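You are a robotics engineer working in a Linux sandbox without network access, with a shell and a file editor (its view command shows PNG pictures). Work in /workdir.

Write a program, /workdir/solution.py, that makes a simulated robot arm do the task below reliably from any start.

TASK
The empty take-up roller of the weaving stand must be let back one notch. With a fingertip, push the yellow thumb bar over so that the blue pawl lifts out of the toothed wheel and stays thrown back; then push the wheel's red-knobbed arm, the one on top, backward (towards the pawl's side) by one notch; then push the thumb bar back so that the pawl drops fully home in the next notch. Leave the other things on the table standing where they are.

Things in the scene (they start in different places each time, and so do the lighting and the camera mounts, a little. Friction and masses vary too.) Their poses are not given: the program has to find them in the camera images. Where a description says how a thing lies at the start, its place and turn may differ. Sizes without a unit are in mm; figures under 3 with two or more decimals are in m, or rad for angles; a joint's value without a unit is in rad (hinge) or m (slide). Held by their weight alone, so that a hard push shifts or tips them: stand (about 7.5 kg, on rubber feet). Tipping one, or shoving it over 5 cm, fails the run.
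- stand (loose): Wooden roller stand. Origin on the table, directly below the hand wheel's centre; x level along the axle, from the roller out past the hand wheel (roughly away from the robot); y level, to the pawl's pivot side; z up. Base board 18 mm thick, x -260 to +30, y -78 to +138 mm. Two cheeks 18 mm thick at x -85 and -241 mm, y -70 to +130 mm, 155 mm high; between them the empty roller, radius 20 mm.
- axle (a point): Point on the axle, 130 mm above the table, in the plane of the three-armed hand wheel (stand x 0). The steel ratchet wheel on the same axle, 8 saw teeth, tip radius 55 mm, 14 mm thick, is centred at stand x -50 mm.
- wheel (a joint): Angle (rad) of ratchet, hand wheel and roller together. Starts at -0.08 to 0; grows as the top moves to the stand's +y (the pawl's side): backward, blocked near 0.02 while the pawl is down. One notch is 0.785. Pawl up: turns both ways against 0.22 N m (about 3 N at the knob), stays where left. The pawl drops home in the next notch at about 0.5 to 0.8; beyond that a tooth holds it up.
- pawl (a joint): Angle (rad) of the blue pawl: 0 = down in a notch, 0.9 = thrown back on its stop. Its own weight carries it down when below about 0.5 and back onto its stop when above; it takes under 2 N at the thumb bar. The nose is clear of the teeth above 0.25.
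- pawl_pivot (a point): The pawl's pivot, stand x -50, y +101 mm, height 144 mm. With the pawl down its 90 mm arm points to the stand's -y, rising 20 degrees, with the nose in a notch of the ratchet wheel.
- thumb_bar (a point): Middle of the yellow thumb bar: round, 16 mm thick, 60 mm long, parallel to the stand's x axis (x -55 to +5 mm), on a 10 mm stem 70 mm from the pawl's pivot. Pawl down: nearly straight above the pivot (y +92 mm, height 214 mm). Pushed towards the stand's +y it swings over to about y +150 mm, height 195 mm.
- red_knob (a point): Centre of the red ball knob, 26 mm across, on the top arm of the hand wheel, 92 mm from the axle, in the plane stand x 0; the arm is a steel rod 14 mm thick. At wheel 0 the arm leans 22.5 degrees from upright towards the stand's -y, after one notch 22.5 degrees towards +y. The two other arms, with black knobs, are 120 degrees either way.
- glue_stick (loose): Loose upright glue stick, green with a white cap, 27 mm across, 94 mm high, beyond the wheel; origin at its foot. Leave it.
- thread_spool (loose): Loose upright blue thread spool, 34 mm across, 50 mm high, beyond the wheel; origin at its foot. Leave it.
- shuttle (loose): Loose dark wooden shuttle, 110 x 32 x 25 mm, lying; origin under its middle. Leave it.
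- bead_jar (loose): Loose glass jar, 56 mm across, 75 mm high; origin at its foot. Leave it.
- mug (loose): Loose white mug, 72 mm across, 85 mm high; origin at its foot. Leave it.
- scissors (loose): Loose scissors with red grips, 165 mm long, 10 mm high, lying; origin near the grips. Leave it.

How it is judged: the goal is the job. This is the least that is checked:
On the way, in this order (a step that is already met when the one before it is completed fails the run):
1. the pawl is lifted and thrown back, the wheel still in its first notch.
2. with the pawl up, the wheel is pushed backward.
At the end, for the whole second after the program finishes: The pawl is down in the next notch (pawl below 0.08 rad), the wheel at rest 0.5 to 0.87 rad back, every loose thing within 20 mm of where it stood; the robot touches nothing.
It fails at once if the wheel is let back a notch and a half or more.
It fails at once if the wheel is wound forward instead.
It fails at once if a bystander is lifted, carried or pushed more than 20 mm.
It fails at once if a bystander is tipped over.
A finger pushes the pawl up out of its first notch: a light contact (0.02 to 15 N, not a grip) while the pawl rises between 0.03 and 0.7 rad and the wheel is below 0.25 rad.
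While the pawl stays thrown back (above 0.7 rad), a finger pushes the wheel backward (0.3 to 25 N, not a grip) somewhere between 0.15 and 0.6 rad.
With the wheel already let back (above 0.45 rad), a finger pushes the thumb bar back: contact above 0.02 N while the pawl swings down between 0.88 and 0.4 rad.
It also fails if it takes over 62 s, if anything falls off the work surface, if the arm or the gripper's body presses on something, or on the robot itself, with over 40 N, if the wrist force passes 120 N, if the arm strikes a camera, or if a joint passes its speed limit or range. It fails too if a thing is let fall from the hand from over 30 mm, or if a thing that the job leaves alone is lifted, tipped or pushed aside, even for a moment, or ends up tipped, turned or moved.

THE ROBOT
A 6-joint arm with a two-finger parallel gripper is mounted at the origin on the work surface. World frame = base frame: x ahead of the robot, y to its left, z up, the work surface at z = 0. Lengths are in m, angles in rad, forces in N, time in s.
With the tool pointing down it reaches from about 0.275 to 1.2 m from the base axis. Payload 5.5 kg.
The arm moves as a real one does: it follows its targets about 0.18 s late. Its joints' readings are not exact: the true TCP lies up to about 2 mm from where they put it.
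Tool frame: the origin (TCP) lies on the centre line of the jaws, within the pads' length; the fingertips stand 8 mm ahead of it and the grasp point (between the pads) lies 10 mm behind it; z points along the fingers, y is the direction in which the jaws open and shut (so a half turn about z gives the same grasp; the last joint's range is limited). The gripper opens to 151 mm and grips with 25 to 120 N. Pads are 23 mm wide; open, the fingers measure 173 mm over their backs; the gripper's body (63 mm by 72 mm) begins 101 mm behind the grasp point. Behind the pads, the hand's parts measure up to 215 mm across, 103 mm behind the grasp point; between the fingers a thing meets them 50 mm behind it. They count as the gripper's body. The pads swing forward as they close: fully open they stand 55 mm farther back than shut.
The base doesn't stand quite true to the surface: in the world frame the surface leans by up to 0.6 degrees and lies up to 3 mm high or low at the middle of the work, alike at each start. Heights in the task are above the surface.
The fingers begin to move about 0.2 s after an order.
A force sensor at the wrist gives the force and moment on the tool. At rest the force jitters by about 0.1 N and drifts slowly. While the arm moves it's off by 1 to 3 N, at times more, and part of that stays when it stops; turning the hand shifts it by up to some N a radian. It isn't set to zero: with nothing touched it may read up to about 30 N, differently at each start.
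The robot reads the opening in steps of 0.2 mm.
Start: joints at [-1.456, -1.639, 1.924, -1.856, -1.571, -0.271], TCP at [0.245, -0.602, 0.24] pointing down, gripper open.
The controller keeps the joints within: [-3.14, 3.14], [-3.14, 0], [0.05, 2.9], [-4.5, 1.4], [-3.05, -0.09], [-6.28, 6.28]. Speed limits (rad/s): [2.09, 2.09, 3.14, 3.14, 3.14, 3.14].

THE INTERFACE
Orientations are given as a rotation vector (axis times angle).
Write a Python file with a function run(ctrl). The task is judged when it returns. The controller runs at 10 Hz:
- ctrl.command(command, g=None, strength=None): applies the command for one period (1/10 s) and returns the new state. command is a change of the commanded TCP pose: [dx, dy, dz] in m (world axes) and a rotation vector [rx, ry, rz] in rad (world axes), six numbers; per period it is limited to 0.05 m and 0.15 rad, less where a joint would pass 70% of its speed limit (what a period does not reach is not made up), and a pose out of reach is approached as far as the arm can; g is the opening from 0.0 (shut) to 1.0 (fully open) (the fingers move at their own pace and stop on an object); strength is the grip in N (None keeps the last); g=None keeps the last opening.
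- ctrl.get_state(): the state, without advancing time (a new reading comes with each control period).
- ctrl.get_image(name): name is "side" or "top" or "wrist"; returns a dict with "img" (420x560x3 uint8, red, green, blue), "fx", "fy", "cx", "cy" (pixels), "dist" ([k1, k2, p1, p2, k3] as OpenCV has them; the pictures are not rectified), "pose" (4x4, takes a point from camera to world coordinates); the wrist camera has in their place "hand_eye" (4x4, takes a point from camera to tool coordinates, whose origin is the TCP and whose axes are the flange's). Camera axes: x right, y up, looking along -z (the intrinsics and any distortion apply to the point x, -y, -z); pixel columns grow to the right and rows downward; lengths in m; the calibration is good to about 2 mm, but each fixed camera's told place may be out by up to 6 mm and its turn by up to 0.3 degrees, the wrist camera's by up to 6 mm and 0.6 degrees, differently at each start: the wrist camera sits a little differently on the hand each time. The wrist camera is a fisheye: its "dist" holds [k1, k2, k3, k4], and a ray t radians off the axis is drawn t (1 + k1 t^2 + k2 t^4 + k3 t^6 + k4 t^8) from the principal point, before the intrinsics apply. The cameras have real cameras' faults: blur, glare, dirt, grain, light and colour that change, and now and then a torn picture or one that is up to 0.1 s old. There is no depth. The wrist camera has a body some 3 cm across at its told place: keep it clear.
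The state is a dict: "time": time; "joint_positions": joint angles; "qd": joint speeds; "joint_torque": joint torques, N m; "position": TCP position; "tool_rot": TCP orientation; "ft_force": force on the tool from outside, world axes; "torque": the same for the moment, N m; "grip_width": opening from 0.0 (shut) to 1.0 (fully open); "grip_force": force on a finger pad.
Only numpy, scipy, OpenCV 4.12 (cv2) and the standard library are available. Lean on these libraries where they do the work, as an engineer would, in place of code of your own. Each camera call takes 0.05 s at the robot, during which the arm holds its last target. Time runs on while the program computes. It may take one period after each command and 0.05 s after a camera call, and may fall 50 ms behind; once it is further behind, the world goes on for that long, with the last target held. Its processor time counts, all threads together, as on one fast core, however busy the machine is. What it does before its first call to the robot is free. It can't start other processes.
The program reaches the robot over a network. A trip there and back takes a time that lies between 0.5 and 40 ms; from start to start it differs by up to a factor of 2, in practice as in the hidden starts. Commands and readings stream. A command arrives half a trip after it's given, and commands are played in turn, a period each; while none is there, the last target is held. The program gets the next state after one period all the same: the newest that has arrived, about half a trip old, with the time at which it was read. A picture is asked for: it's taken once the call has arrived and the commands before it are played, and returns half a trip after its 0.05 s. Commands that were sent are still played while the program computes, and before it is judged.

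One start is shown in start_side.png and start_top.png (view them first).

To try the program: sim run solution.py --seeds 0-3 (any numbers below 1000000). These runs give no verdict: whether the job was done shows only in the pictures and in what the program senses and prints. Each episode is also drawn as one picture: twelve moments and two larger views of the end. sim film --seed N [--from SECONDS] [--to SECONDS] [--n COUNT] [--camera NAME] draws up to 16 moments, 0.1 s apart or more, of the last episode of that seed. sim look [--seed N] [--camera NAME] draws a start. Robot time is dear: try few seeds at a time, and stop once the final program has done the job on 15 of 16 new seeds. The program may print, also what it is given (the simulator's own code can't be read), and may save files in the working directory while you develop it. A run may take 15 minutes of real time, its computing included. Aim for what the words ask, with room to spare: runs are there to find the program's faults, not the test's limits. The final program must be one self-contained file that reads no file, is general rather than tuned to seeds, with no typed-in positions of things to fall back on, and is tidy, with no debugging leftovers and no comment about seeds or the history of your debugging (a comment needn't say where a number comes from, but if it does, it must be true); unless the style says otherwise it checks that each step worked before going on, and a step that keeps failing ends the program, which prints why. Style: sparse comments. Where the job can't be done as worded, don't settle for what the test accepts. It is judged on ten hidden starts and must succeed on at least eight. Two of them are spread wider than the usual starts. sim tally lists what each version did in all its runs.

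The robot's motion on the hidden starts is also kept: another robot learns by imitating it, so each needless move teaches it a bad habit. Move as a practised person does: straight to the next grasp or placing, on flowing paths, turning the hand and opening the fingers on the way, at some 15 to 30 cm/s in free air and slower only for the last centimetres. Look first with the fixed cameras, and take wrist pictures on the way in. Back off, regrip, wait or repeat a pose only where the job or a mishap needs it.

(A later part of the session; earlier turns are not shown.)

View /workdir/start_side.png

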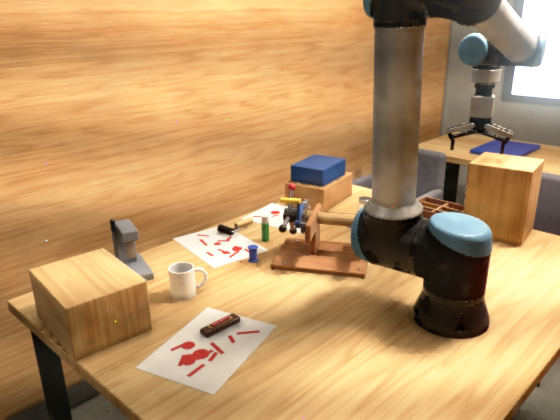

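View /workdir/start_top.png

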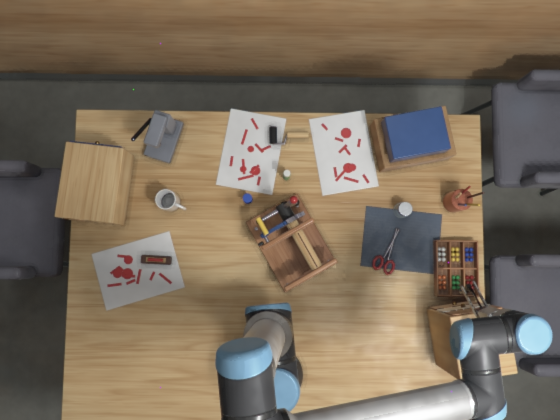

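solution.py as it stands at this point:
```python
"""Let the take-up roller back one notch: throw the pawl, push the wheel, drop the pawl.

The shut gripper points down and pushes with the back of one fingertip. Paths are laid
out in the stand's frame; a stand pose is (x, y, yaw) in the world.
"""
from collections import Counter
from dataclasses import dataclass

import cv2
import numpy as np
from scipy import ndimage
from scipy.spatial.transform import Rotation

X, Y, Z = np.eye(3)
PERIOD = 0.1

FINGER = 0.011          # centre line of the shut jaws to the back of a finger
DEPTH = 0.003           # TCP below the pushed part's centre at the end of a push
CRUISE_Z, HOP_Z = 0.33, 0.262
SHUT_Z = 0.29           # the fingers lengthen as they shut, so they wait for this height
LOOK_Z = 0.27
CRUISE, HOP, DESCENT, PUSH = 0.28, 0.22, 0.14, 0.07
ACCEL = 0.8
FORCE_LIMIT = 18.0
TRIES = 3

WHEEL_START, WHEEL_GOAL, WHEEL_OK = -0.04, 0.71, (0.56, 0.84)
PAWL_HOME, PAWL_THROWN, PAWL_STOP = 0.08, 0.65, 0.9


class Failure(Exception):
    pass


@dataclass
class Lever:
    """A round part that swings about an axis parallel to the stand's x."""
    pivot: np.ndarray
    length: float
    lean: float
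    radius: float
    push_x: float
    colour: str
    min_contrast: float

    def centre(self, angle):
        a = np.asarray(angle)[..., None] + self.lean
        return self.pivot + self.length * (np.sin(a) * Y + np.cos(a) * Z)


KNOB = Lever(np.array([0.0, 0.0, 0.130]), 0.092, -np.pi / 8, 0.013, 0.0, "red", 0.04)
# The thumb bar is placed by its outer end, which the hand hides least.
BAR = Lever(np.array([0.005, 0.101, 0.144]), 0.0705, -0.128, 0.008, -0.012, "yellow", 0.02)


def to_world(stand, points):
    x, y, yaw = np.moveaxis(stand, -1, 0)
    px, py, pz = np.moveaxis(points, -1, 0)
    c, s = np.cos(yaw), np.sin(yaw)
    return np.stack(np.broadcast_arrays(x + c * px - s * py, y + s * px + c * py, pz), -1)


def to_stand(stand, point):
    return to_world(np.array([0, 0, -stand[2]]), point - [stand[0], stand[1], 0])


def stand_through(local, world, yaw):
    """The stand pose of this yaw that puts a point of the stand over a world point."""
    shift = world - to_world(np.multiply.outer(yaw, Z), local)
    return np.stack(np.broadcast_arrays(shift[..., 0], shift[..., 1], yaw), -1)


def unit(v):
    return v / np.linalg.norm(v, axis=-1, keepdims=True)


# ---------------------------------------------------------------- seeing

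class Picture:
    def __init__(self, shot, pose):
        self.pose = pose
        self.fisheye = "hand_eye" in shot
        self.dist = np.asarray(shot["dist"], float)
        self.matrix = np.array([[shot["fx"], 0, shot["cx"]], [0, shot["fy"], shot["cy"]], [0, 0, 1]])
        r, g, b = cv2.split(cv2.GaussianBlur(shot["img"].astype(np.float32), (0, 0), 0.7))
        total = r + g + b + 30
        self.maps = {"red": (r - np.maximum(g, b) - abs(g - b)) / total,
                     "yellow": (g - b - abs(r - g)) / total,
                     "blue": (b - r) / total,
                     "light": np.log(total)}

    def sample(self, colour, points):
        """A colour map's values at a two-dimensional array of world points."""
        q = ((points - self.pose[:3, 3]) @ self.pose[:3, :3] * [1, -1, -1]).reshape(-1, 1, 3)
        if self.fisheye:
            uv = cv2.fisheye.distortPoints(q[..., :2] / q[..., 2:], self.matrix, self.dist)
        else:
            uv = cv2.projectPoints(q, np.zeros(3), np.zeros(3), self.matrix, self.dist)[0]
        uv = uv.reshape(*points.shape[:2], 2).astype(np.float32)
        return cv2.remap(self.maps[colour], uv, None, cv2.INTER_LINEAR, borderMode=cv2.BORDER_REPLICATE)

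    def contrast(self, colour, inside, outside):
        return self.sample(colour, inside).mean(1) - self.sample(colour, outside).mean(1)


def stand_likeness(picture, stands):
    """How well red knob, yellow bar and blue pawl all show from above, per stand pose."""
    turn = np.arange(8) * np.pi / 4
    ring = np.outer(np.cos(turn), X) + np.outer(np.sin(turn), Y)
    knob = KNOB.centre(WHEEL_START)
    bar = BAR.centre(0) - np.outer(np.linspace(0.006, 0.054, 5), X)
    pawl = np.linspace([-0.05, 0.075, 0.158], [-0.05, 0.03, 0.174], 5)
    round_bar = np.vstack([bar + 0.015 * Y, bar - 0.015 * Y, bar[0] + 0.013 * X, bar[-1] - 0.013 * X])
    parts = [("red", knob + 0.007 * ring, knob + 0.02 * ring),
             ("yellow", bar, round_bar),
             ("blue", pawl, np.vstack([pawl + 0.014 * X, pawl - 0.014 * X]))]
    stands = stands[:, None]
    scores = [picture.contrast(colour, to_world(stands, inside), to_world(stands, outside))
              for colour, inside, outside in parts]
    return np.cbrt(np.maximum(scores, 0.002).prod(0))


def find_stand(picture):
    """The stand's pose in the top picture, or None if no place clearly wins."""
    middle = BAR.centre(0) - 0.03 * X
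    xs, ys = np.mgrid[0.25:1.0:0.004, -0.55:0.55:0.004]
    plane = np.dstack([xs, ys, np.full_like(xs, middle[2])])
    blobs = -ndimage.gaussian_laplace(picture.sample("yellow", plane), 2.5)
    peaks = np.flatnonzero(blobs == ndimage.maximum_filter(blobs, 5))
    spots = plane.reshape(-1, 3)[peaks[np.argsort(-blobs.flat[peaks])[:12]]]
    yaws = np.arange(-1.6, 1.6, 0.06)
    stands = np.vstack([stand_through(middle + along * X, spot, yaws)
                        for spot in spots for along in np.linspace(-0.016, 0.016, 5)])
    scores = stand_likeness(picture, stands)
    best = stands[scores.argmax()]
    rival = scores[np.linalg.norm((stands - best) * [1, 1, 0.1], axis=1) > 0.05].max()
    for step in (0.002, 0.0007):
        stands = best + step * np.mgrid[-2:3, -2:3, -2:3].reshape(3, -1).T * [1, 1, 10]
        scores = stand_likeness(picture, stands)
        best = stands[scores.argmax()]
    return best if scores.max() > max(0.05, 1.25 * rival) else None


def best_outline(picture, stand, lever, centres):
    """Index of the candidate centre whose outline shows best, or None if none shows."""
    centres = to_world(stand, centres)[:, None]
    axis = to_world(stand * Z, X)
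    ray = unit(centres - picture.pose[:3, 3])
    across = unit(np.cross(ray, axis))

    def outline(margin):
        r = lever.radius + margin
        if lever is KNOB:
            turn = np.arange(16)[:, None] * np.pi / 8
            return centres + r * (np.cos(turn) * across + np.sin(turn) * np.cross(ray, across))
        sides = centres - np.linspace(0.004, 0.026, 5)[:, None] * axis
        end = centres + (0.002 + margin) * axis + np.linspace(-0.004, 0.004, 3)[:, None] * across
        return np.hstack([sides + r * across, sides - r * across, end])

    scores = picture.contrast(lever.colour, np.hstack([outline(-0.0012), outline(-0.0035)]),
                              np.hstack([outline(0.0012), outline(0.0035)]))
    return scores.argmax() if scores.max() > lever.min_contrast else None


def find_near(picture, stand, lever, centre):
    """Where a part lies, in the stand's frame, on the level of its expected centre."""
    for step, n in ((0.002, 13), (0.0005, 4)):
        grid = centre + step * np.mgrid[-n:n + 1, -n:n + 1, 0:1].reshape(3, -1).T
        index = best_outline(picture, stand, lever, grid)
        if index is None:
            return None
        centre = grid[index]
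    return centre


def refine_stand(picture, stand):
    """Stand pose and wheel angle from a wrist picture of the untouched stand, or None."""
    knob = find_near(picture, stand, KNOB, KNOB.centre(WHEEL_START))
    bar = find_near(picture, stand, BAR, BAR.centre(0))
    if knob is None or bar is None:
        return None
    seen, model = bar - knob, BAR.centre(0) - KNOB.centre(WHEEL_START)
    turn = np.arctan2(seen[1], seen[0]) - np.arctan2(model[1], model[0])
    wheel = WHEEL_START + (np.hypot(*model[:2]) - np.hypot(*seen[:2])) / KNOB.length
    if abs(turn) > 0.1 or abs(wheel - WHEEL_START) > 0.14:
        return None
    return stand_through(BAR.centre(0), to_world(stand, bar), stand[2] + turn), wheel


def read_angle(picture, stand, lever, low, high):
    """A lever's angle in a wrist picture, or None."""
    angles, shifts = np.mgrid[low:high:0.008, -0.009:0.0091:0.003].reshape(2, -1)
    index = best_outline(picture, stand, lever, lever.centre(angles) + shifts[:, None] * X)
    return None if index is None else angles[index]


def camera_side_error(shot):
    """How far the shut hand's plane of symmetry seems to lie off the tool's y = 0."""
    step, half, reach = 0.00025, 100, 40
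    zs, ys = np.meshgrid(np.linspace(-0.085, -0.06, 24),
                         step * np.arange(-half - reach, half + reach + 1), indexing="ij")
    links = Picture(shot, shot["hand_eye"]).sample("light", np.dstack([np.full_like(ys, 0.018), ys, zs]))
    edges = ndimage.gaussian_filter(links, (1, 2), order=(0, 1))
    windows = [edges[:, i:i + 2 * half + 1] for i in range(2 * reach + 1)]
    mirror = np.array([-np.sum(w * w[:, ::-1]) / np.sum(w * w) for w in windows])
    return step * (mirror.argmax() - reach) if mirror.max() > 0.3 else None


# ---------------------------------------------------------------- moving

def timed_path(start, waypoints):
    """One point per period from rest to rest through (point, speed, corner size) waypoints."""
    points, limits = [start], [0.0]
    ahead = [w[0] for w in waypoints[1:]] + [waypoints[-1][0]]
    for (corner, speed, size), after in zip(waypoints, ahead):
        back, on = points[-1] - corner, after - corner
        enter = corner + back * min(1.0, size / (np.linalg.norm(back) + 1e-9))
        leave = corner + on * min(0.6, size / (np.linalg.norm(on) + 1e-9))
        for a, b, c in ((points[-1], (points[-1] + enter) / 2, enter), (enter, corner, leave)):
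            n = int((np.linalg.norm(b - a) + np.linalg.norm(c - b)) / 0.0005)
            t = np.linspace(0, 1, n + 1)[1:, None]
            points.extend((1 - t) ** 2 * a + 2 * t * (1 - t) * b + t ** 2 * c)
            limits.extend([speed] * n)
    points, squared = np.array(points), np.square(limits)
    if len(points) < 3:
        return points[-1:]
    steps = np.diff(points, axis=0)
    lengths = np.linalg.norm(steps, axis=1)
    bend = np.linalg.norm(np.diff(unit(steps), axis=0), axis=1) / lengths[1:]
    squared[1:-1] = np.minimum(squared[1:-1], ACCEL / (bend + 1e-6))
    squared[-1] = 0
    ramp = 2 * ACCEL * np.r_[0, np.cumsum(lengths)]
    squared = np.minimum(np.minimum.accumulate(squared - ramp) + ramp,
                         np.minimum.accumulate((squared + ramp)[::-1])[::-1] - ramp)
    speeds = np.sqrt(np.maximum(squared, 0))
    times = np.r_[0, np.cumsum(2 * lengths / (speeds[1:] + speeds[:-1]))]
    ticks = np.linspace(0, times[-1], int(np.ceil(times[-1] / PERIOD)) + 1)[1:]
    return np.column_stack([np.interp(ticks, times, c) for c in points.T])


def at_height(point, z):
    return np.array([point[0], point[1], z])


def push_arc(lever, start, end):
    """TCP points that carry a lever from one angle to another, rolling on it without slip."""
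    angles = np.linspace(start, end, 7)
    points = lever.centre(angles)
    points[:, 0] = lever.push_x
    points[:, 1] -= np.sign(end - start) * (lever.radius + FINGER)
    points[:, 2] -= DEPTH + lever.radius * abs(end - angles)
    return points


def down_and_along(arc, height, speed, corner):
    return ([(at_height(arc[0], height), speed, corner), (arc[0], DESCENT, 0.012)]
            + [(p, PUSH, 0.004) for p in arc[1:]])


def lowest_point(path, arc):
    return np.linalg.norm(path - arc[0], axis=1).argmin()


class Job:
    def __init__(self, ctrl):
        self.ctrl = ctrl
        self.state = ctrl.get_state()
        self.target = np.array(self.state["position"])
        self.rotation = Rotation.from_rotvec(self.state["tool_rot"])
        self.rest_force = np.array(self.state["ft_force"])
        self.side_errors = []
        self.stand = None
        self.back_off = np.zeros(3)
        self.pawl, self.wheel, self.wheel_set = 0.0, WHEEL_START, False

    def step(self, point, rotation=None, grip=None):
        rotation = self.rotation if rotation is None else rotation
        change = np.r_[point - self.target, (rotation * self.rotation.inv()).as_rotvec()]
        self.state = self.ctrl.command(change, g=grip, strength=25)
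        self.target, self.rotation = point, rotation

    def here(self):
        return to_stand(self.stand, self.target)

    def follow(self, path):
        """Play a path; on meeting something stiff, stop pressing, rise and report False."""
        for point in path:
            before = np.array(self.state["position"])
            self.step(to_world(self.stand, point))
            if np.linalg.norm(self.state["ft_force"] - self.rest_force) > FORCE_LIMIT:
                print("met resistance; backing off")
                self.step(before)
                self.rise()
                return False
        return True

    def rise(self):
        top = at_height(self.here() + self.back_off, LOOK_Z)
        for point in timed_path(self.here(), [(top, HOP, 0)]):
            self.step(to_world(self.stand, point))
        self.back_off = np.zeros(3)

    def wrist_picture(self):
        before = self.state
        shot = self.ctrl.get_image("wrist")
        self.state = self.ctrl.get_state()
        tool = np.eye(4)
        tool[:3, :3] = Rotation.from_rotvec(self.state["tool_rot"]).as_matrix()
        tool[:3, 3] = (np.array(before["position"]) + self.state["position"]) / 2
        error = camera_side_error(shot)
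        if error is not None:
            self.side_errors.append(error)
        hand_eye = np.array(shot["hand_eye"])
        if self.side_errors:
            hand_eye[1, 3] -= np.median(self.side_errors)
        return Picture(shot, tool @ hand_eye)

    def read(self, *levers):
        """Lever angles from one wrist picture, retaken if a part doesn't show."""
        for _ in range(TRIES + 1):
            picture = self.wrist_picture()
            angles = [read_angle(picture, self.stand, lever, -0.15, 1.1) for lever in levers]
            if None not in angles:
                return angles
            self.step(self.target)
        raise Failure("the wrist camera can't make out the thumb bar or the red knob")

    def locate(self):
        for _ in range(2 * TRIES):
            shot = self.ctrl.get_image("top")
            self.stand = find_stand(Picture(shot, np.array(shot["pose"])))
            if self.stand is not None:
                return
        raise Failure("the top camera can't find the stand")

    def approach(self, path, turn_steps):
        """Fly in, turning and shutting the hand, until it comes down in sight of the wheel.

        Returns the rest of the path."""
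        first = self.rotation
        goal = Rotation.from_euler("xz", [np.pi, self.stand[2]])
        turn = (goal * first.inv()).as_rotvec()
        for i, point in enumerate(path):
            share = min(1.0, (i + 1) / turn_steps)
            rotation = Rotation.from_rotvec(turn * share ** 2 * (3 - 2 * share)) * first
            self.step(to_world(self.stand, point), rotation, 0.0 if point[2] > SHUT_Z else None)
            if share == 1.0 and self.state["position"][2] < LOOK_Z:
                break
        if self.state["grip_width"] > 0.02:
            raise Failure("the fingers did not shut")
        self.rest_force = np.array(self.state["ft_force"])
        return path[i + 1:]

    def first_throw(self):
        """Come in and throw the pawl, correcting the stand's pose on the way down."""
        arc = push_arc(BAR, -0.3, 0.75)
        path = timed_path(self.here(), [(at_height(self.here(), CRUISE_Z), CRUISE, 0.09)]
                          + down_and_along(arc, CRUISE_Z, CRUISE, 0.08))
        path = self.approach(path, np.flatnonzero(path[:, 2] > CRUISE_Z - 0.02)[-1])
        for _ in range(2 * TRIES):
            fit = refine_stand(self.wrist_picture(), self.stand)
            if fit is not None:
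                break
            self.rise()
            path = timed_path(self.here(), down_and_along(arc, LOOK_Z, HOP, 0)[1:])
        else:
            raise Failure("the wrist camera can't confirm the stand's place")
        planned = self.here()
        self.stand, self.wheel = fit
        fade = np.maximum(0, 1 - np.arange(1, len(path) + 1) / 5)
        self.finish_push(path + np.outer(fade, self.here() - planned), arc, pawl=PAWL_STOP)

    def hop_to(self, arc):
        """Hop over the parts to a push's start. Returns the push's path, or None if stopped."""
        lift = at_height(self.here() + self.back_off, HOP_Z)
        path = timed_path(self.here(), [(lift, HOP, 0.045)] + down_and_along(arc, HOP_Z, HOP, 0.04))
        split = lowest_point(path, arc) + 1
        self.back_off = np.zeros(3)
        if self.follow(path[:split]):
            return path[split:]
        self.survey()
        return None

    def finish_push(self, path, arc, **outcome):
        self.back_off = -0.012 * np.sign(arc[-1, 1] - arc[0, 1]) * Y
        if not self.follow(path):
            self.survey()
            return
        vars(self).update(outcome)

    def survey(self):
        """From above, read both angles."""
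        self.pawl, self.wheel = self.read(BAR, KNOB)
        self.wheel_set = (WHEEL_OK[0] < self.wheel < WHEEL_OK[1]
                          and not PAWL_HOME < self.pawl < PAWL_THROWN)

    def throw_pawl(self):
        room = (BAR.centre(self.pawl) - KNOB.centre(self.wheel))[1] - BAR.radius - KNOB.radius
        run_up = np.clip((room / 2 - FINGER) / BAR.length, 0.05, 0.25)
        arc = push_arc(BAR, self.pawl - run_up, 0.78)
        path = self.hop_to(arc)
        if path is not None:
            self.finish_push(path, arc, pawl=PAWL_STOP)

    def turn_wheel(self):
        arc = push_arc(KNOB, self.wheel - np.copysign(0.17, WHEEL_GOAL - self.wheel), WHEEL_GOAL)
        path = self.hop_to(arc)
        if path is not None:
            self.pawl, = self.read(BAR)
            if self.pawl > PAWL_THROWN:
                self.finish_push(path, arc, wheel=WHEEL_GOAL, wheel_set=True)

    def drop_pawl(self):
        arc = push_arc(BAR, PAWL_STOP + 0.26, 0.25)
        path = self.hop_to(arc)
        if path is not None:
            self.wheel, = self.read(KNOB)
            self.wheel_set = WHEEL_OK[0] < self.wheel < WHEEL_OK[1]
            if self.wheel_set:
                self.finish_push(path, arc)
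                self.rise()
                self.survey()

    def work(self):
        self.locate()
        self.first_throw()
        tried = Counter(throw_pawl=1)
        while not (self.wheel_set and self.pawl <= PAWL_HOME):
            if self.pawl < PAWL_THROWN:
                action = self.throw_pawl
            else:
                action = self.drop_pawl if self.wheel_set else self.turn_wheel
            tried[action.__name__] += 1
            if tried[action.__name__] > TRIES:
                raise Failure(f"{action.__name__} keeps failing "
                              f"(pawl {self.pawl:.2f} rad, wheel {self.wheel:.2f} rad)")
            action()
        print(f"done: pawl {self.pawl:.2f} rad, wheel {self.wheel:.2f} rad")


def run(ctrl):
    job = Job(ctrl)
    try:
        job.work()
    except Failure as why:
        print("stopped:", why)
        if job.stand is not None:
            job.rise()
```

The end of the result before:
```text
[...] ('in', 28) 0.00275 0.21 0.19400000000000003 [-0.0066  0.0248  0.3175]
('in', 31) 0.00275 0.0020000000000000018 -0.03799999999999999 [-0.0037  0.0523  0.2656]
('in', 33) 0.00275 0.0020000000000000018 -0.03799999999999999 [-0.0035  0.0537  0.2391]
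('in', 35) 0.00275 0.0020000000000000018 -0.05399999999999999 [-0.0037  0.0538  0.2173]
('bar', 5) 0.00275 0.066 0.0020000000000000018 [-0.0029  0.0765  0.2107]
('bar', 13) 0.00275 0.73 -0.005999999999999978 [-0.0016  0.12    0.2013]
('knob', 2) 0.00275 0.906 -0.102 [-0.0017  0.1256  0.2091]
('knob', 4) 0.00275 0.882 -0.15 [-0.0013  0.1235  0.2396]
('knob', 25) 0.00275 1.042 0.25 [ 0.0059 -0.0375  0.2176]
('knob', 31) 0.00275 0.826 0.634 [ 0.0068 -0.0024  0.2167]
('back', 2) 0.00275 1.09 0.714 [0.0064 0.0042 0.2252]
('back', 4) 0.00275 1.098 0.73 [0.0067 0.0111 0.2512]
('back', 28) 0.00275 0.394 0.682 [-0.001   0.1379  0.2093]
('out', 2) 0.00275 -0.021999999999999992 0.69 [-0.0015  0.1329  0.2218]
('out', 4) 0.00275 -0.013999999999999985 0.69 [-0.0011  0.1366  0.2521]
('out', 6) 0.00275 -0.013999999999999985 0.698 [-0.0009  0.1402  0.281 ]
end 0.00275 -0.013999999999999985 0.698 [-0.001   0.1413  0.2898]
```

```bash
cd /workdir; cat > ed.py <<'E'
s=open('solution.py').read()
def rep(a,b):
    global s
    assert s.count(a)==1,a
    s=s.replace(a,b)
def cut(a,b,new):
    global s
    i=s.index(a);j=s.index(b,i);s=s[:i]+new+s[j:]
cut('def find_near','def camera_side_error','''def level_grid(centre, step, n):
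    return centre + step * np.mgrid[-n:n + 1, -n:n + 1, 0:1].reshape(3, -1).T


def find_near(picture, stand, lever, centre):
    """Where a part lies, in the stand's frame, on the level of its expected centre."""
    for step, n in ((0.002, 14), (0.0005, 4)):
        grid = level_grid(centre, step, n)
        index = best_outline(picture, stand, lever, grid)
        if index is None:
            return None
        centre = grid[index]
    return centre


def refine_stand(picture, stand):
    """The stand's pose from a wrist picture of it still untouched, or None."""
    knob = find_near(picture, stand, KNOB, KNOB.centre(WHEEL_START))
    bar = find_near(picture, stand, BAR, BAR.centre(0))
    if knob is None or bar is None:
        return None
    seen, model = bar - knob, BAR.centre(0) - KNOB.centre(WHEEL_START)
    turn = np.arctan2(seen[1], seen[0]) - np.arctan2(model[1], model[0])
    if abs(turn) > 0.1 or abs(np.linalg.norm(seen) - np.linalg.norm(model)) > 0.013:
        return None
    return stand_through(BAR.centre(0), to_world(stand, bar), stand[2] + turn)


def read_angle(picture, stand, lever):
    angles, shifts = np.mgrid[-0.15:1.15:0.008, -0.009:0.0091:0.003].reshape(2, -1)
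    index = best_outline(picture, stand, lever, lever.centre(angles) + shifts[:, None] * X)
    return None if index is None else angles[index]


def read_wheel(picture, stand):
    return read_angle(picture, stand, KNOB)


def read_both(picture, stand):
    angles = read_angle(picture, stand, BAR), read_angle(picture, stand, KNOB)
    return None if None in angles else angles


def read_thrown(picture, stand):
    """Whether the bar is back on its stop. From the knob its swing is seen too obliquely for an angle."""
    down, back = (level_grid(BAR.centre(angle), 0.002, 8) for angle in (0, PAWL_STOP))
    index = best_outline(picture, stand, BAR, np.vstack([down, back]))
    return None if index is None else index >= len(down)


''')
cut('def lowest_point','class Job','')
cut('    def follow','    def wrist_picture','''    def follow(self, path):
        """Play a path; on meeting something stiff, stop pressing and report False."""
        for point in path:
            before = np.array(self.state["position"])
            self.step(to_world(self.stand, point))
            if np.linalg.norm(self.state["ft_force"] - self.rest_force) > FORCE_LIMIT:
                print("met resistance; backing off")
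                self.step(before)
                return False
        return True

    def lift_off(self, height):
        """The waypoint that takes the finger up and away from what it last pushed."""
        top = at_height(self.here() + self.back_off, height)
        self.back_off = np.zeros(3)
        return top, HOP, 0.045

    def rise(self, *onward):
        for point in timed_path(self.here(), [self.lift_off(LOOK_Z), *onward]):
            self.step(to_world(self.stand, point))

''')
rep('''(np.array(before["position"]) + self.state["position"]) / 2''','''np.average([before["position"], self.state["position"]], axis=0, weights=[3, 1])''')
cut('    def read(','    def locate','''    def read(self, reader):
        """A reading from a wrist picture, retaken if the part doesn't show."""
        for _ in range(TRIES):
            reading = reader(self.wrist_picture(), self.stand)
            if reading is not None:
                return reading
            self.step(self.target)
        return None

''')
cut('        for _ in range(2 * TRIES):\n            fit','    def work','''        refined = refine_stand(self.wrist_picture(), self.stand)
        if refined is None:
            self.rise((VANTAGE, HOP, 0))
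            refined = self.read(refine_stand)
            if refined is None:
                raise Failure("the wrist camera can't confirm the stand's place")
            path = timed_path(self.here(), down_and_along(arc, LOOK_Z, HOP, 0.03))
        planned = self.here()
        self.stand = refined
        fade = np.maximum(0, 1 - np.arange(1, len(path) + 1) / 5)
        self.pawl = PAWL_STOP
        return self.push(path + np.outer(fade, self.here() - planned), arc)

    def push(self, path, arc):
        self.back_off = -0.012 * np.sign(arc[-1, 1] - arc[0, 1]) * Y
        return self.follow(path)

    def hop_and_push(self, arc, ready=lambda: True):
        """Hop over the parts to an arc's start and, if all is ready there, push along it."""
        path = timed_path(self.here(), [self.lift_off(HOP_Z)] + down_and_along(arc, HOP_Z, HOP, 0.04))
        split = np.linalg.norm(path - arc[0], axis=1).argmin() + 1
        return self.follow(path[:split]) and ready() and self.push(path[split:], arc)

    def survey(self, *onward):
        """Rise and read both angles from above."""
        self.rise(*onward)
        angles = self.read(read_both)
        if angles is None:
            raise Failure("the wrist camera can't make out the thumb bar and the red knob")
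        self.pawl, self.wheel = angles
        self.wheel_set = in_next_notch(self.wheel) and not PAWL_HOME < self.pawl < PAWL_THROWN

    def throw_pawl(self):
        room = (BAR.centre(self.pawl) - KNOB.centre(self.wheel))[1] - BAR.radius - KNOB.radius
        run_up = np.clip((room / 2 - FINGER) / BAR.length, 0.05, 0.25)
        arc = push_arc(BAR, self.pawl - run_up, PAWL_OVER)
        self.pawl = PAWL_STOP
        return self.hop_and_push(arc)

    def turn_wheel(self):
        arc = push_arc(KNOB, self.wheel - np.copysign(0.18, WHEEL_GOAL - self.wheel), WHEEL_GOAL)
        self.wheel, self.wheel_set = WHEEL_GOAL, True
        return self.hop_and_push(arc, lambda: self.read(read_thrown))

    def drop_pawl(self):
        arc = push_arc(BAR, PAWL_STOP + 0.26, PAWL_FALLING)
        if not self.hop_and_push(arc, lambda: in_next_notch(self.read(read_wheel))):
            return False
        self.survey()
        return True

''')
cut('    def work','\n\ndef run','''    def work(self):
        """Each push is checked on reaching the next; after a failed check, look again and resume."""
        self.locate()
        went_well = self.first_throw()
        tried = Counter(throw_pawl=1)
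        while True:
            if not went_well:
                self.survey((VANTAGE, HOP, 0))
                print(f"looked again: pawl {self.pawl:.2f} rad, wheel {self.wheel:.2f} rad")
            if self.wheel_set and self.pawl <= PAWL_HOME:
                break
            if self.pawl < PAWL_THROWN:
                action = self.throw_pawl
            else:
                action = self.drop_pawl if self.wheel_set else self.turn_wheel
            tried[action.__name__] += 1
            if tried[action.__name__] > TRIES:
                raise Failure(f"{action.__name__} keeps failing")
            went_well = action()
        print(f"done: pawl {self.pawl:.2f} rad, wheel {self.wheel:.2f} rad")
''')
rep('class Job:','''def in_next_notch(wheel):
    return wheel is not None and WHEEL_OK[0] < wheel < WHEEL_OK[1]


class Job:''')
rep('push_arc(BAR, -0.3, 0.75)','push_arc(BAR, -0.32, PAWL_OVER)')
rep('PAWL_HOME, PAWL_THROWN, PAWL_STOP = 0.08, 0.65, 0.9','PAWL_HOME, PAWL_THROWN, PAWL_STOP = 0.08, 0.55, 0.9\nPAWL_OVER, PAWL_FALLING = 0.78, 0.25    # where the pushes end; its weight does the rest')
rep('LOOK_Z = 0.27\n','LOOK_Z = 0.27\nVANTAGE = np.array([-0.012, 0.06, LOOK_Z])\n')
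rep('(0.56, 0.84)','(0.55, 0.82)')
open('solution.py','w').write(s)
E
python3 ed.py
cat > wrap.txt <<'E'

import pickle
_run=run
class Proxy:
    def __init__(s,c): s.c=c;s.trace=[];s.pics=[]
    def command(s,*a,**k):
        st=s.c.command(*a,**k);s.trace.append((a[0],st));return st
    def get_state(s): return s.c.get_state()
    def get_image(s,n):
        a=s.c.get_state();i=s.c.get_image(n);s.pics.append((n,a,i,s.c.get_state()));return i
def run(ctrl):
    p=Proxy(ctrl);J=[];notes=[]
    init=Job.__init__
    def ini(self,c): init(self,c);J.append(self)
    Job.__init__=ini
    G=globals()
    def tap(n):
        f=G[n]
        def g(*a):
            r=f(*a);notes.append((n,r));return r
        G[n]=g
    for n in('find_stand','refine_stand','read_thrown','read_wheel','read_both','camera_side_error'):tap(n)
    try:_run(p)
    finally:
        np.set_printoptions(precision=4,suppress=True,linewidth=200)
        print('; '.join(f'{n[:11]} {np.round(r,4) if r is not None else r}' for n,r in notes))
        j=J[0];name='d/r_%05d.pkl'%int(abs(p.pics[0][2]['pose'][0,3])*1e7%1e5)
        on=False
        for c,s in p.trace:
            q=to_stand(j.stand,s['position']);f=np.linalg.norm(s['ft_force']-j.rest_force)
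            if s['grip_force']>.03:
                if not on:t0,q0,m,mf=s['time'],q,0,0
                on=True;m=max(m,s['grip_force']);mf=max(mf,f);q1=q
            elif on: on=False;print(f' touch t={t0:.1f} {(q0*1e3).round(1)} -> {(q1*1e3).round(1)} pad {m:.1f} ft {mf:.1f}')
        print(name);pickle.dump((j.stand,p.trace,p.pics),open(name,'wb'))
E
cat solution.py wrap.txt > dev.py; sim run dev.py --seeds 4,6,9 || sim run dev.py --seeds 4-6
```

```text
seed 4: stopped at 11.54 s: the program stopped with an error, or used up its computing time (11.54 s, 0.09 s of it while the program computed)
  peaks (forces smoothed over 0.04 s; joint_speed as a share of its limit): {'wrist_N': 4.63, 'joint_speed': 0.25}
  printed:
    Traceback (most recent call last):
    numpy._core._exceptions._UFuncOutputCastingError: Cannot cast ufunc 'multiply' output from dtype('float64') to dtype('bool') with casting rule 'same_kind'
    
    During handling of the above exception, another exception occurred:
    
    Traceback (most recent call last):
      File "/workdir/dev.py", line 488, in run
        print('; '.join(f'{n[:11]} {np.round(r,4) if r is not None else r}' for n,r in notes))
              ~~~~~~~~~^^^^^^^^^^^^^^^^^^^^^^^^^^^^^^^^^^^^^^^^^^^^^^^^^^^^^^^^^^^^^^^^^^^^^^
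      File "/workdir/dev.py", line 488, in <genexpr>
        print('; '.join(f'{n[:11]} {np.round(r,4) if r is not None else r}' for n,r in notes))
                                    ~~~~~~~~^^^^^
    numpy._core._exceptions._UFuncOutputCastingError: Cannot cast ufunc 'multiply' output from dtype('float64') to dtype('bool') with casting rule 'same_kind'
    done: pawl 0.02 rad, wheel 0.68 rad
seed 6: stopped at 12.57 s: the program stopped with an error, or used up its computing time (12.57 s, 0.08 s of it while the program computed)
  peaks (forces smoothed over 0.04 s; joint_speed as a share of its limit): {'wrist_N': 4.65, 'joint_speed': 0.29}
  printed:
    Traceback (most recent call last):
    numpy._core._exceptions._UFuncOutputCastingError: Cannot cast ufunc 'multiply' output from dtype('float64') to dtype('bool') with casting rule 'same_kind'
    
    During handling of the above exception, another exception occurred:
    
    Traceback (most recent call last):
      File "/workdir/dev.py", line 488, in run
        print('; '.join(f'{n[:11]} {np.round(r,4) if r is not None else r}' for n,r in notes))
              ~~~~~~~~~^^^^^^^^^^^^^^^^^^^^^^^^^^^^^^^^^^^^^^^^^^^^^^^^^^^^^^^^^^^^^^^^^^^^^^
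      File "/workdir/dev.py", line 488, in <genexpr>
        print('; '.join(f'{n[:11]} {np.round(r,4) if r is not None else r}' for n,r in notes))
                                    ~~~~~~~~^^^^^
    numpy._core._exceptions._UFuncOutputCastingError: Cannot cast ufunc 'multiply' output from dtype('float64') to dtype('bool') with casting rule 'same_kind'
    done: pawl -0.02 rad, wheel 0.64 rad
seed 9: stopped at 11.01 s: the program stopped with an error, or used up its computing time (11.01 s, 0.08 s of it while the program computed)
  peaks (forces smoothed over 0.04 s; joint_speed as a share of its limit): {'wrist_N': 4.71, 'joint_speed': 0.25}
  printed:
    Traceback (most recent call last):
    numpy._core._exceptions._UFuncOutputCastingError: Cannot cast ufunc 'multiply' output from dtype('float64') to dtype('bool') with casting rule 'same_kind'
    
    During handling of the above exception, another exception occurred:
    
    Traceback (most recent call last):
      File "/workdir/dev.py", line 488, in run
        print('; '.join(f'{n[:11]} {np.round(r,4) if r is not None else r}' for n,r in notes))
              ~~~~~~~~~^^^^^^^^^^^^^^^^^^^^^^^^^^^^^^^^^^^^^^^^^^^^^^^^^^^^^^^^^^^^^^^^^^^^^^
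      File "/workdir/dev.py", line 488, in <genexpr>
        print('; '.join(f'{n[:11]} {np.round(r,4) if r is not None else r}' for n,r in notes))
                                    ~~~~~~~~^^^^^
    numpy._core._exceptions._UFuncOutputCastingError: Cannot cast ufunc 'multiply' output from dtype('float64') to dtype('bool') with casting rule 'same_kind'
    done: pawl -0.01 rad, wheel 0.67 rad
seed 4 drawn, picture: /workdir/pics/film_5_4.png
seed 6 drawn, picture: /workdir/pics/film_5_6.png
seed 9 drawn, picture: /workdir/pics/film_5_9.png
3 run
```

```bash
cd /workdir; sed -i 's/np.round(r,4) if/np.round(np.array(r,float),4) if/' wrap.txt; cat solution.py wrap.txt > dev.py; sim run dev.py --seeds 6,39,48,72
```

```text
seed 6: ran (13.87 s, 0.08 s of it while the program computed)
  peaks (forces smoothed over 0.04 s; joint_speed as a share of its limit): {'wrist_N': 4.65, 'joint_speed': 0.29}
  printed:
    done: pawl -0.02 rad, wheel 0.64 rad
    find_stand [ 0.5728 -0.0185  0.313 ]; camera_side 0.0028; refine_stan None; camera_side 0.0028; refine_stan [ 0.5672 -0.0157  0.4001]; camera_side 0.0028; read_thrown 1.0; camera_side 0.0028; read_wheel 0.642; camera_side 0.0028; read_both [-0.022  0.642]
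     touch t=5.4 [-11.9  76.4 205. ] -> [-11.9 109.9 203.1] pad 0.2 ft 2.0
     touch t=8.2 [  0.1 -57.9 203.3] -> [ -0.3   2.5 223.3] pad 1.5 ft 6.0
     touch t=11.4 [-12.  166.1 188.9] -> [-11.9 143.8 205. ] pad 0.4 ft 1.7
    d/r_00885.pkl
seed 39: ran (13.12 s, 0.08 s of it while the program computed)
  peaks (forces smoothed over 0.04 s; joint_speed as a share of its limit): {'wrist_N': 4.55, 'joint_speed': 0.29}
  printed:
    done: pawl -0.02 rad, wheel 0.67 rad
    find_stand [ 0.5619  0.0353 -0.227 ]; camera_side 0.0038; refine_stan [ 0.5621  0.0398 -0.2151]; camera_side 0.0038; read_thrown 1.0; camera_side 0.0038; read_wheel 0.698; camera_side 0.0038; read_both [-0.022  0.674]
     touch t=4.6 [-11.9  75.3 204.8] -> [-11.9 109.2 203.3] pad 0.2 ft 2.0
     touch t=7.5 [  0.  -58.4 202.9] -> [ -0.4   2.3 222.4] pad 1.5 ft 4.8
     touch t=10.6 [-12.  166.5 188.6] -> [-11.9 144.3 204.8] pad 0.4 ft 1.4
    d/r_96029.pkl
seed 48: ran (13.44 s, 0.09 s of it while the program computed)
  peaks (forces smoothed over 0.04 s; joint_speed as a share of its limit): {'wrist_N': 4.31, 'joint_speed': 0.28}
  printed:
    done: pawl -0.01 rad, wheel 0.67 rad
    find_stand [0.6474 0.1209 0.613 ]; camera_side -0.0032; refine_stan [0.6478 0.1296 0.6436]; camera_side -0.0032; read_thrown 1.0; camera_side -0.0035; read_wheel 0.714; camera_side -0.0035; read_both [-0.006  0.666]
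     touch t=4.9 [-12.1  75.3 204.8] -> [-11.9 109.3 203.3] pad 0.4 ft 2.3
     touch t=7.8 [ -0.  -58.3 203. ] -> [ -0.3   2.5 222.6] pad 1.4 ft 4.5
     touch t=11.0 [-12.  166.6 188.5] -> [-12.  150.4 201.4] pad 0.3 ft 1.6
    d/r_21282.pkl
seed 72: ran (12.1 s, 0.08 s of it while the program computed)
  peaks (forces smoothed over 0.04 s; joint_speed as a share of its limit): {'wrist_N': 4.54, 'joint_speed': 0.25}
  printed:
    done: pawl -0.01 rad, wheel 0.66 rad
    find_stand [ 0.4992 -0.2506 -0.46  ]; camera_side 0.0018; refine_stan [ 0.4975 -0.2527 -0.4336]; camera_side 0.0018; read_thrown 1.0; camera_side 0.002; read_wheel 0.65; camera_side 0.002; read_both [-0.014  0.658]
     touch t=3.6 [-11.9  76.1 204.8] -> [-11.9 109.8 203.2] pad 0.2 ft 1.0
     touch t=6.5 [  0.  -57.9 203.2] -> [ -0.4   2.4 223.2] pad 1.5 ft 4.8
     touch t=9.6 [-11.9 166.2 189. ] -> [-11.9 143.8 204.9] pad 0.4 ft 2.5
    d/r_13177.pkl
seed 6 drawn, picture: /workdir/pics/film_9_6.png
seed 39 drawn, picture: /workdir/pics/film_9_39.png
seed 48 drawn, picture: /workdir/pics/film_9_48.png
seed 72 drawn, picture: /workdir/pics/film_9_72.png
4 run
```

```bash
cd /workdir; cat > v.py <<'E'
import sys,pickle,cv2,numpy as np
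from solution import *
T=[]
for f in sys.argv[1:]:
    st,tr,pics=pickle.load(open(f,'rb'))
    for n,a,i,b in pics:
        im=i['img'][...,::-1].copy()
        if n=='wrist':
            M=np.eye(4);M[:3,:3]=Rotation.from_rotvec(b['tool_rot']).as_matrix();M[:3,3]=.75*a['position']+.25*b['position']
            h=i['hand_eye'].copy();h[1,3]-=camera_side_error(i) or 0;P=Picture(i,M@h)
            w=to_world(st,np.array([KNOB.centre(-.04),KNOB.centre(.68),BAR.centre(0),BAR.centre(.9),BAR.centre(0)-.06*X,BAR.centre(.9)-.06*X]))
            q=((w-P.pose[:3,3])@P.pose[:3,:3]*[1,-1,-1])[:,None]
            for u in cv2.fisheye.distortPoints(q[...,:2]/q[...,2:],P.matrix,P.dist)[:,0]: cv2.circle(im,tuple(int(round(x)) for x in u),2,(0,255,0),-1)
            cv2.putText(im,str((to_stand(st,M[:3,3])*1e3).round()),(5,20),0,.6,(0,255,0),2)
        else: im=cv2.resize(im[140:280,187:374],(560,420),interpolation=cv2.INTER_CUBIC)
        T.append(im)
while len(T)%3:T.append(T[0]*0)
cv2.imwrite('z.png',cv2.vconcat([cv2.hconcat(T[i:i+3]) for i in range(0,len(T),3)]))
E
python3 v.py d/r_00885.pkl d/r_21282.pkl
```

View /workdir/z.png

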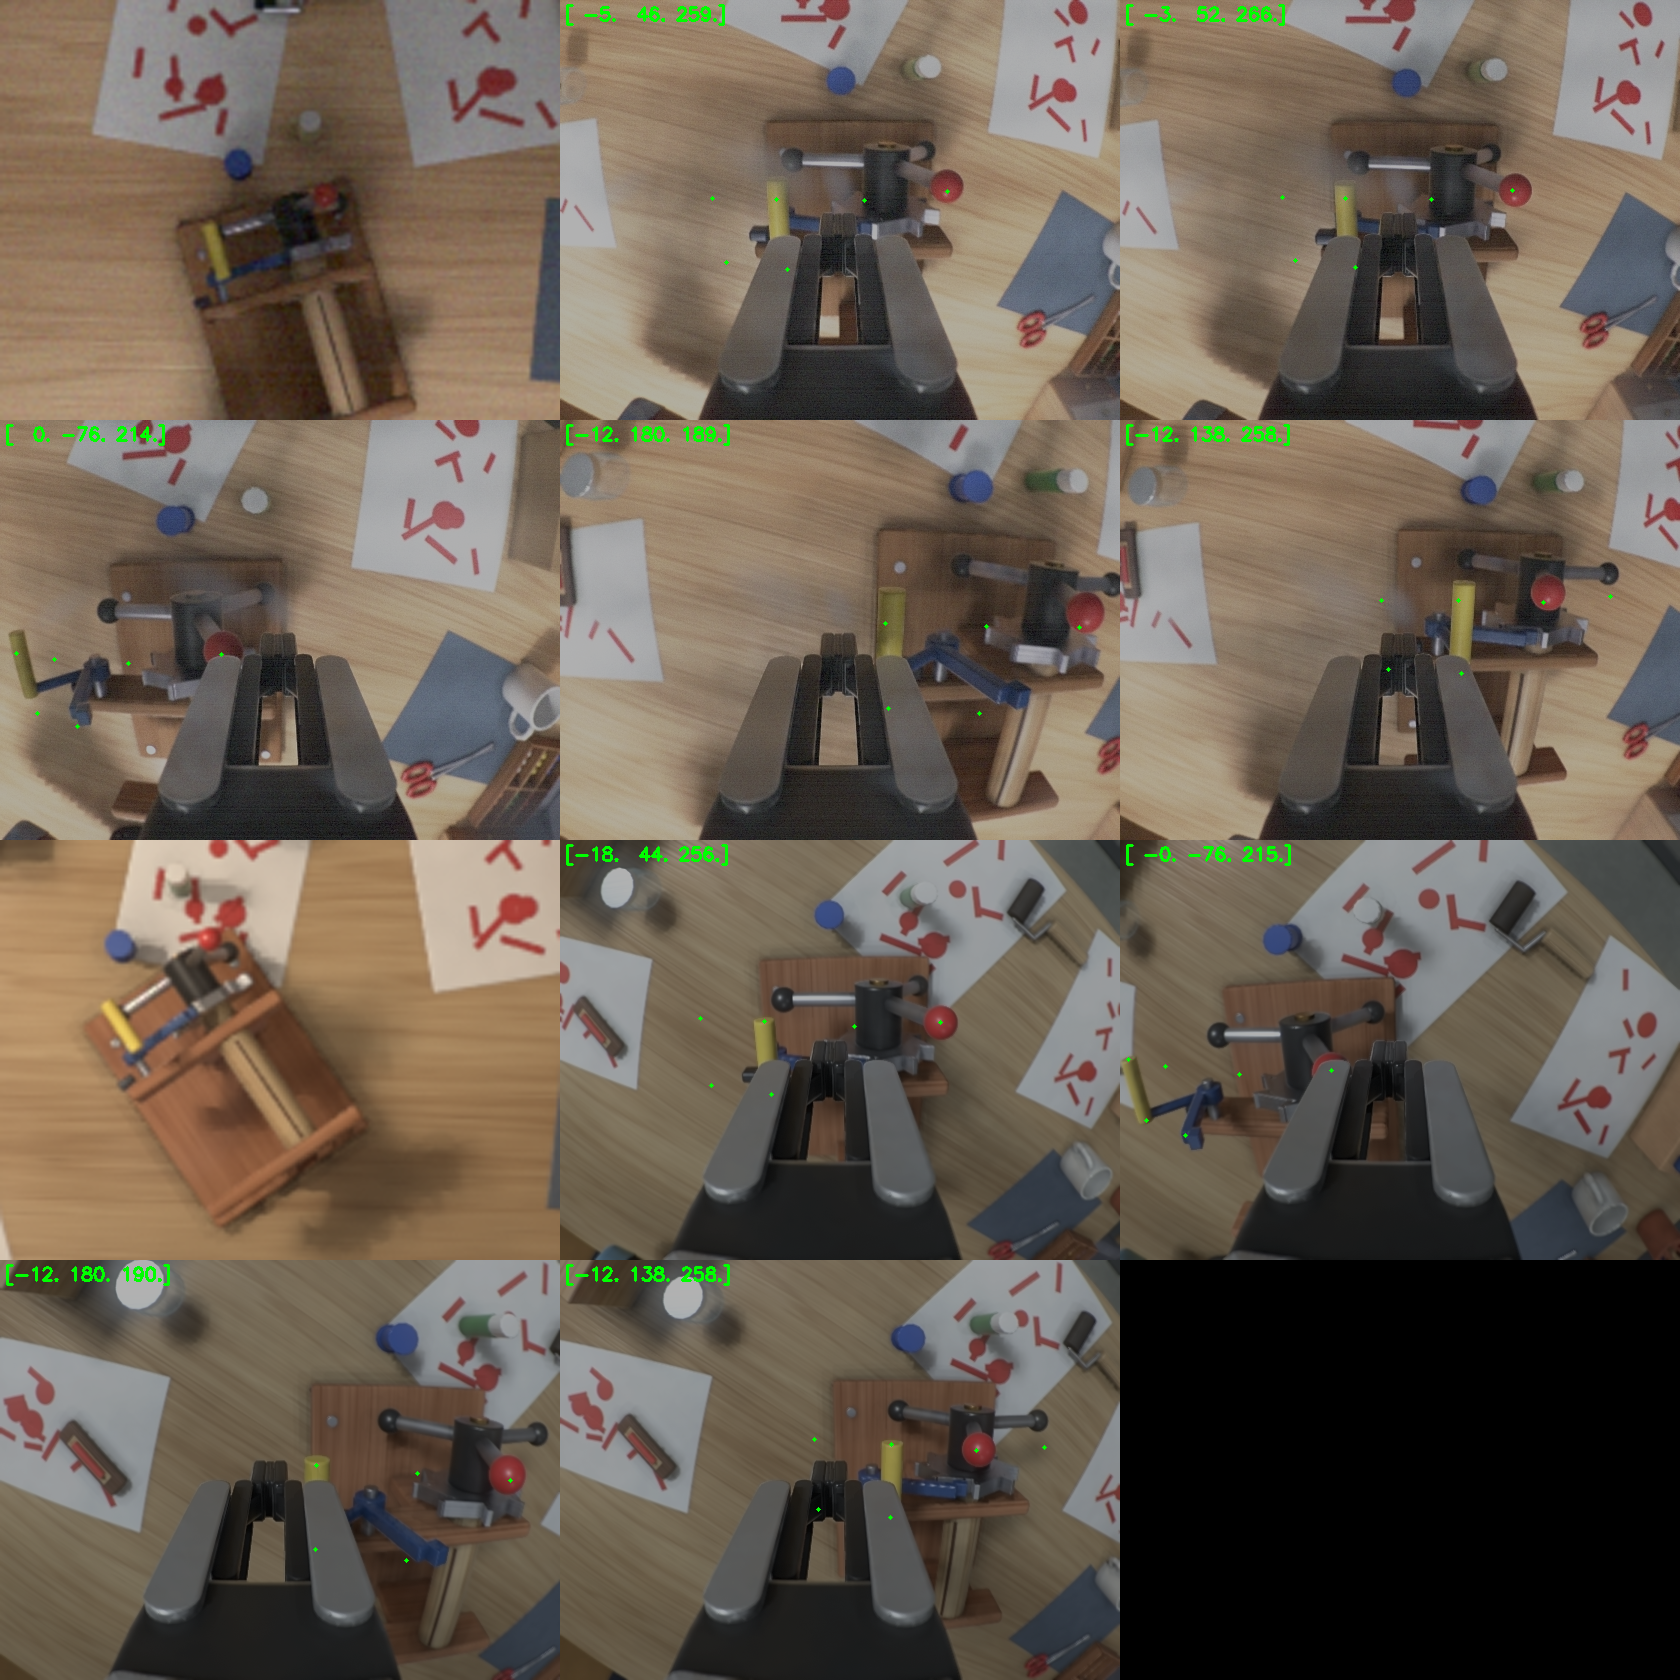

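```bash
cd /workdir; head -9 ed.py | sed '$d' > ed2.py; cat >> ed2.py <<'E'
cut('def level_grid','def find_near','')
rep("grid = level_grid(centre, step, n)","grid = centre + step * np.mgrid[-n:n + 1, -n:n + 1, 0:1].reshape(3, -1).T")
rep('''        end = centres + (0.002 + margin) * axis + np.linspace(-0.004, 0.004, 3)[:, None] * across
        return np.hstack([sides + r * across, sides - r * across, end])
''','''        return np.hstack([sides + r * across, sides - r * across])
''')
rep('def refine_stand','''def bar_end(picture, stand, on_bar):
    """Follow the thumb bar's axis out to where the yellow stops."""
    ends = on_bar + np.outer(np.arange(-0.015, 0.04, 0.0005), X)
    patch = np.mgrid[0.001:0.006:0.001, -0.004:0.0041:0.002, 0:1].reshape(3, -1).T
    scores = picture.contrast("yellow", to_world(stand, ends[:, None] - patch),
                              to_world(stand, ends[:, None] + patch))
    return ends[scores.argmax()] - 0.003 * X    # the end's rim shows beyond its centre


def refine_stand''')
rep('''    seen, model = bar - knob''','''    bar = bar_end(picture, stand, bar)
    seen, model = bar - knob''')
cut('def read_thrown','def camera_side_error','''def shows_thrown(picture, stand):
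    """Whether the thumb bar's blue stem lies back; from the knob the bar itself may be out of view."""
    pivot = BAR.pivot - 0.055 * X
    stem = pivot + np.outer(np.linspace(0.62, 0.82, 5), BAR.centre(PAWL_STOP) - BAR.pivot)
    stems = stem + np.multiply.outer(np.arange(-0.014, 0.0141, 0.001), X)[:, None]
    beside = np.hstack([stems + 0.012 * X, stems - 0.012 * X])
    return picture.contrast("blue", to_world(stand, stems), to_world(stand, beside)).max() > 0.07


''')
rep("lambda: self.read(read_thrown)","lambda: shows_thrown(self.wrist_picture(), self.stand)")
rep("-0.04, 0.71,","-0.04, 0.745,")
open('solution.py','w').write(s)
E
head -12 ed2.py; python3 ed2.py; sed -i 's/read_thrown/shows_thrown/' wrap.txt
cat > t6.py <<'E'
import glob,pickle,numpy as np,solution
from solution import *
np.set_printoptions(precision=4,suppress=True,linewidth=170)
last=[]
c0=Picture.contrast
def c(s,*a):
    r=c0(s,*a);last.append(round(float(r.max()),2));return r
Picture.contrast=c
for f in sorted(glob.glob('d/r_*')):
    st,tr,pics=pickle.load(open(f,'rb'));top=find_stand(Picture(pics[0][2],pics[0][2]['pose']));print(f,top)
    for n,a,i,b in pics:
        if n!='wrist':continue
        M=np.eye(4);M[:3,:3]=Rotation.from_rotvec(b['tool_rot']).as_matrix();M[:3,3]=.75*a['position']+.25*b['position']
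        h=i['hand_eye'].copy();h[1,3]-=camera_side_error(i) or 0;P=Picture(i,M@h);y=to_stand(st,M[:3,3])[1];last.clear()
        if 0<y<.1: st=refine_stand(P,top);print('  refine',st-top,last)
        elif y<0: print('  thrown',shows_thrown(P,st),last)
        elif y>.16: print('  wheel',read_wheel(P,st),last)
        else: print('  both',read_both(P,st),last)
E
python3 t6.py
```

```text
s=open('solution.py').read()
def rep(a,b):
    global s
    assert s.count(a)==1,a
    s=s.replace(a,b)
def cut(a,b,new):
    global s
    i=s.index(a);j=s.index(b,i);s=s[:i]+new+s[j:]
cut('def level_grid','def find_near','')
rep("grid = level_grid(centre, step, n)","grid = centre + step * np.mgrid[-n:n + 1, -n:n + 1, 0:1].reshape(3, -1).T")
rep('''        end = centres + (0.002 + margin) * axis + np.linspace(-0.004, 0.004, 3)[:, None] * across
        return np.hstack([sides + r * across, sides - r * across, end])
d/r_00885.pkl [ 0.5728 -0.0185  0.313 ]
  refine [0.0006 0.0033 0.0227] [0.18, 0.18, 0.13, 0.14, 0.05]
  refine [-0.0031  0.0036  0.0232] [0.19, 0.2, 0.12, 0.12, 0.06]
  thrown True [0.23]
  wheel 0.65 [0.21]
  both (np.float64(-0.045999999999999985), np.float64(0.65)) [0.14, 0.2]
d/r_13177.pkl [ 0.4992 -0.2506 -0.46  ]
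  refine [-0.0018 -0.002   0.0303] [0.27, 0.27, 0.1, 0.1, 0.11]
  thrown True [0.15]
  wheel 0.65 [0.25]
  both (np.float64(-0.013999999999999985), np.float64(0.658)) [0.13, 0.23]
d/r_21282.pkl [0.6474 0.1209 0.613 ]
  refine [0.0003 0.0086 0.0344] [0.24, 0.25, 0.13, 0.14, 0.13]
  thrown True [0.28]
  wheel 0.706 [0.25]
  both (np.float64(-0.005999999999999978), np.float64(0.666)) [0.17, 0.24]
d/r_96029.pkl [ 0.5619  0.0353 -0.227 ]
  refine [-0.      0.0041  0.0118] [0.24, 0.25, 0.13, 0.13, 0.12]
  thrown True [0.26]
  wheel 0.706 [0.22]
  both (np.float64(-0.013999999999999985), np.float64(0.682)) [0.16, 0.23]
```

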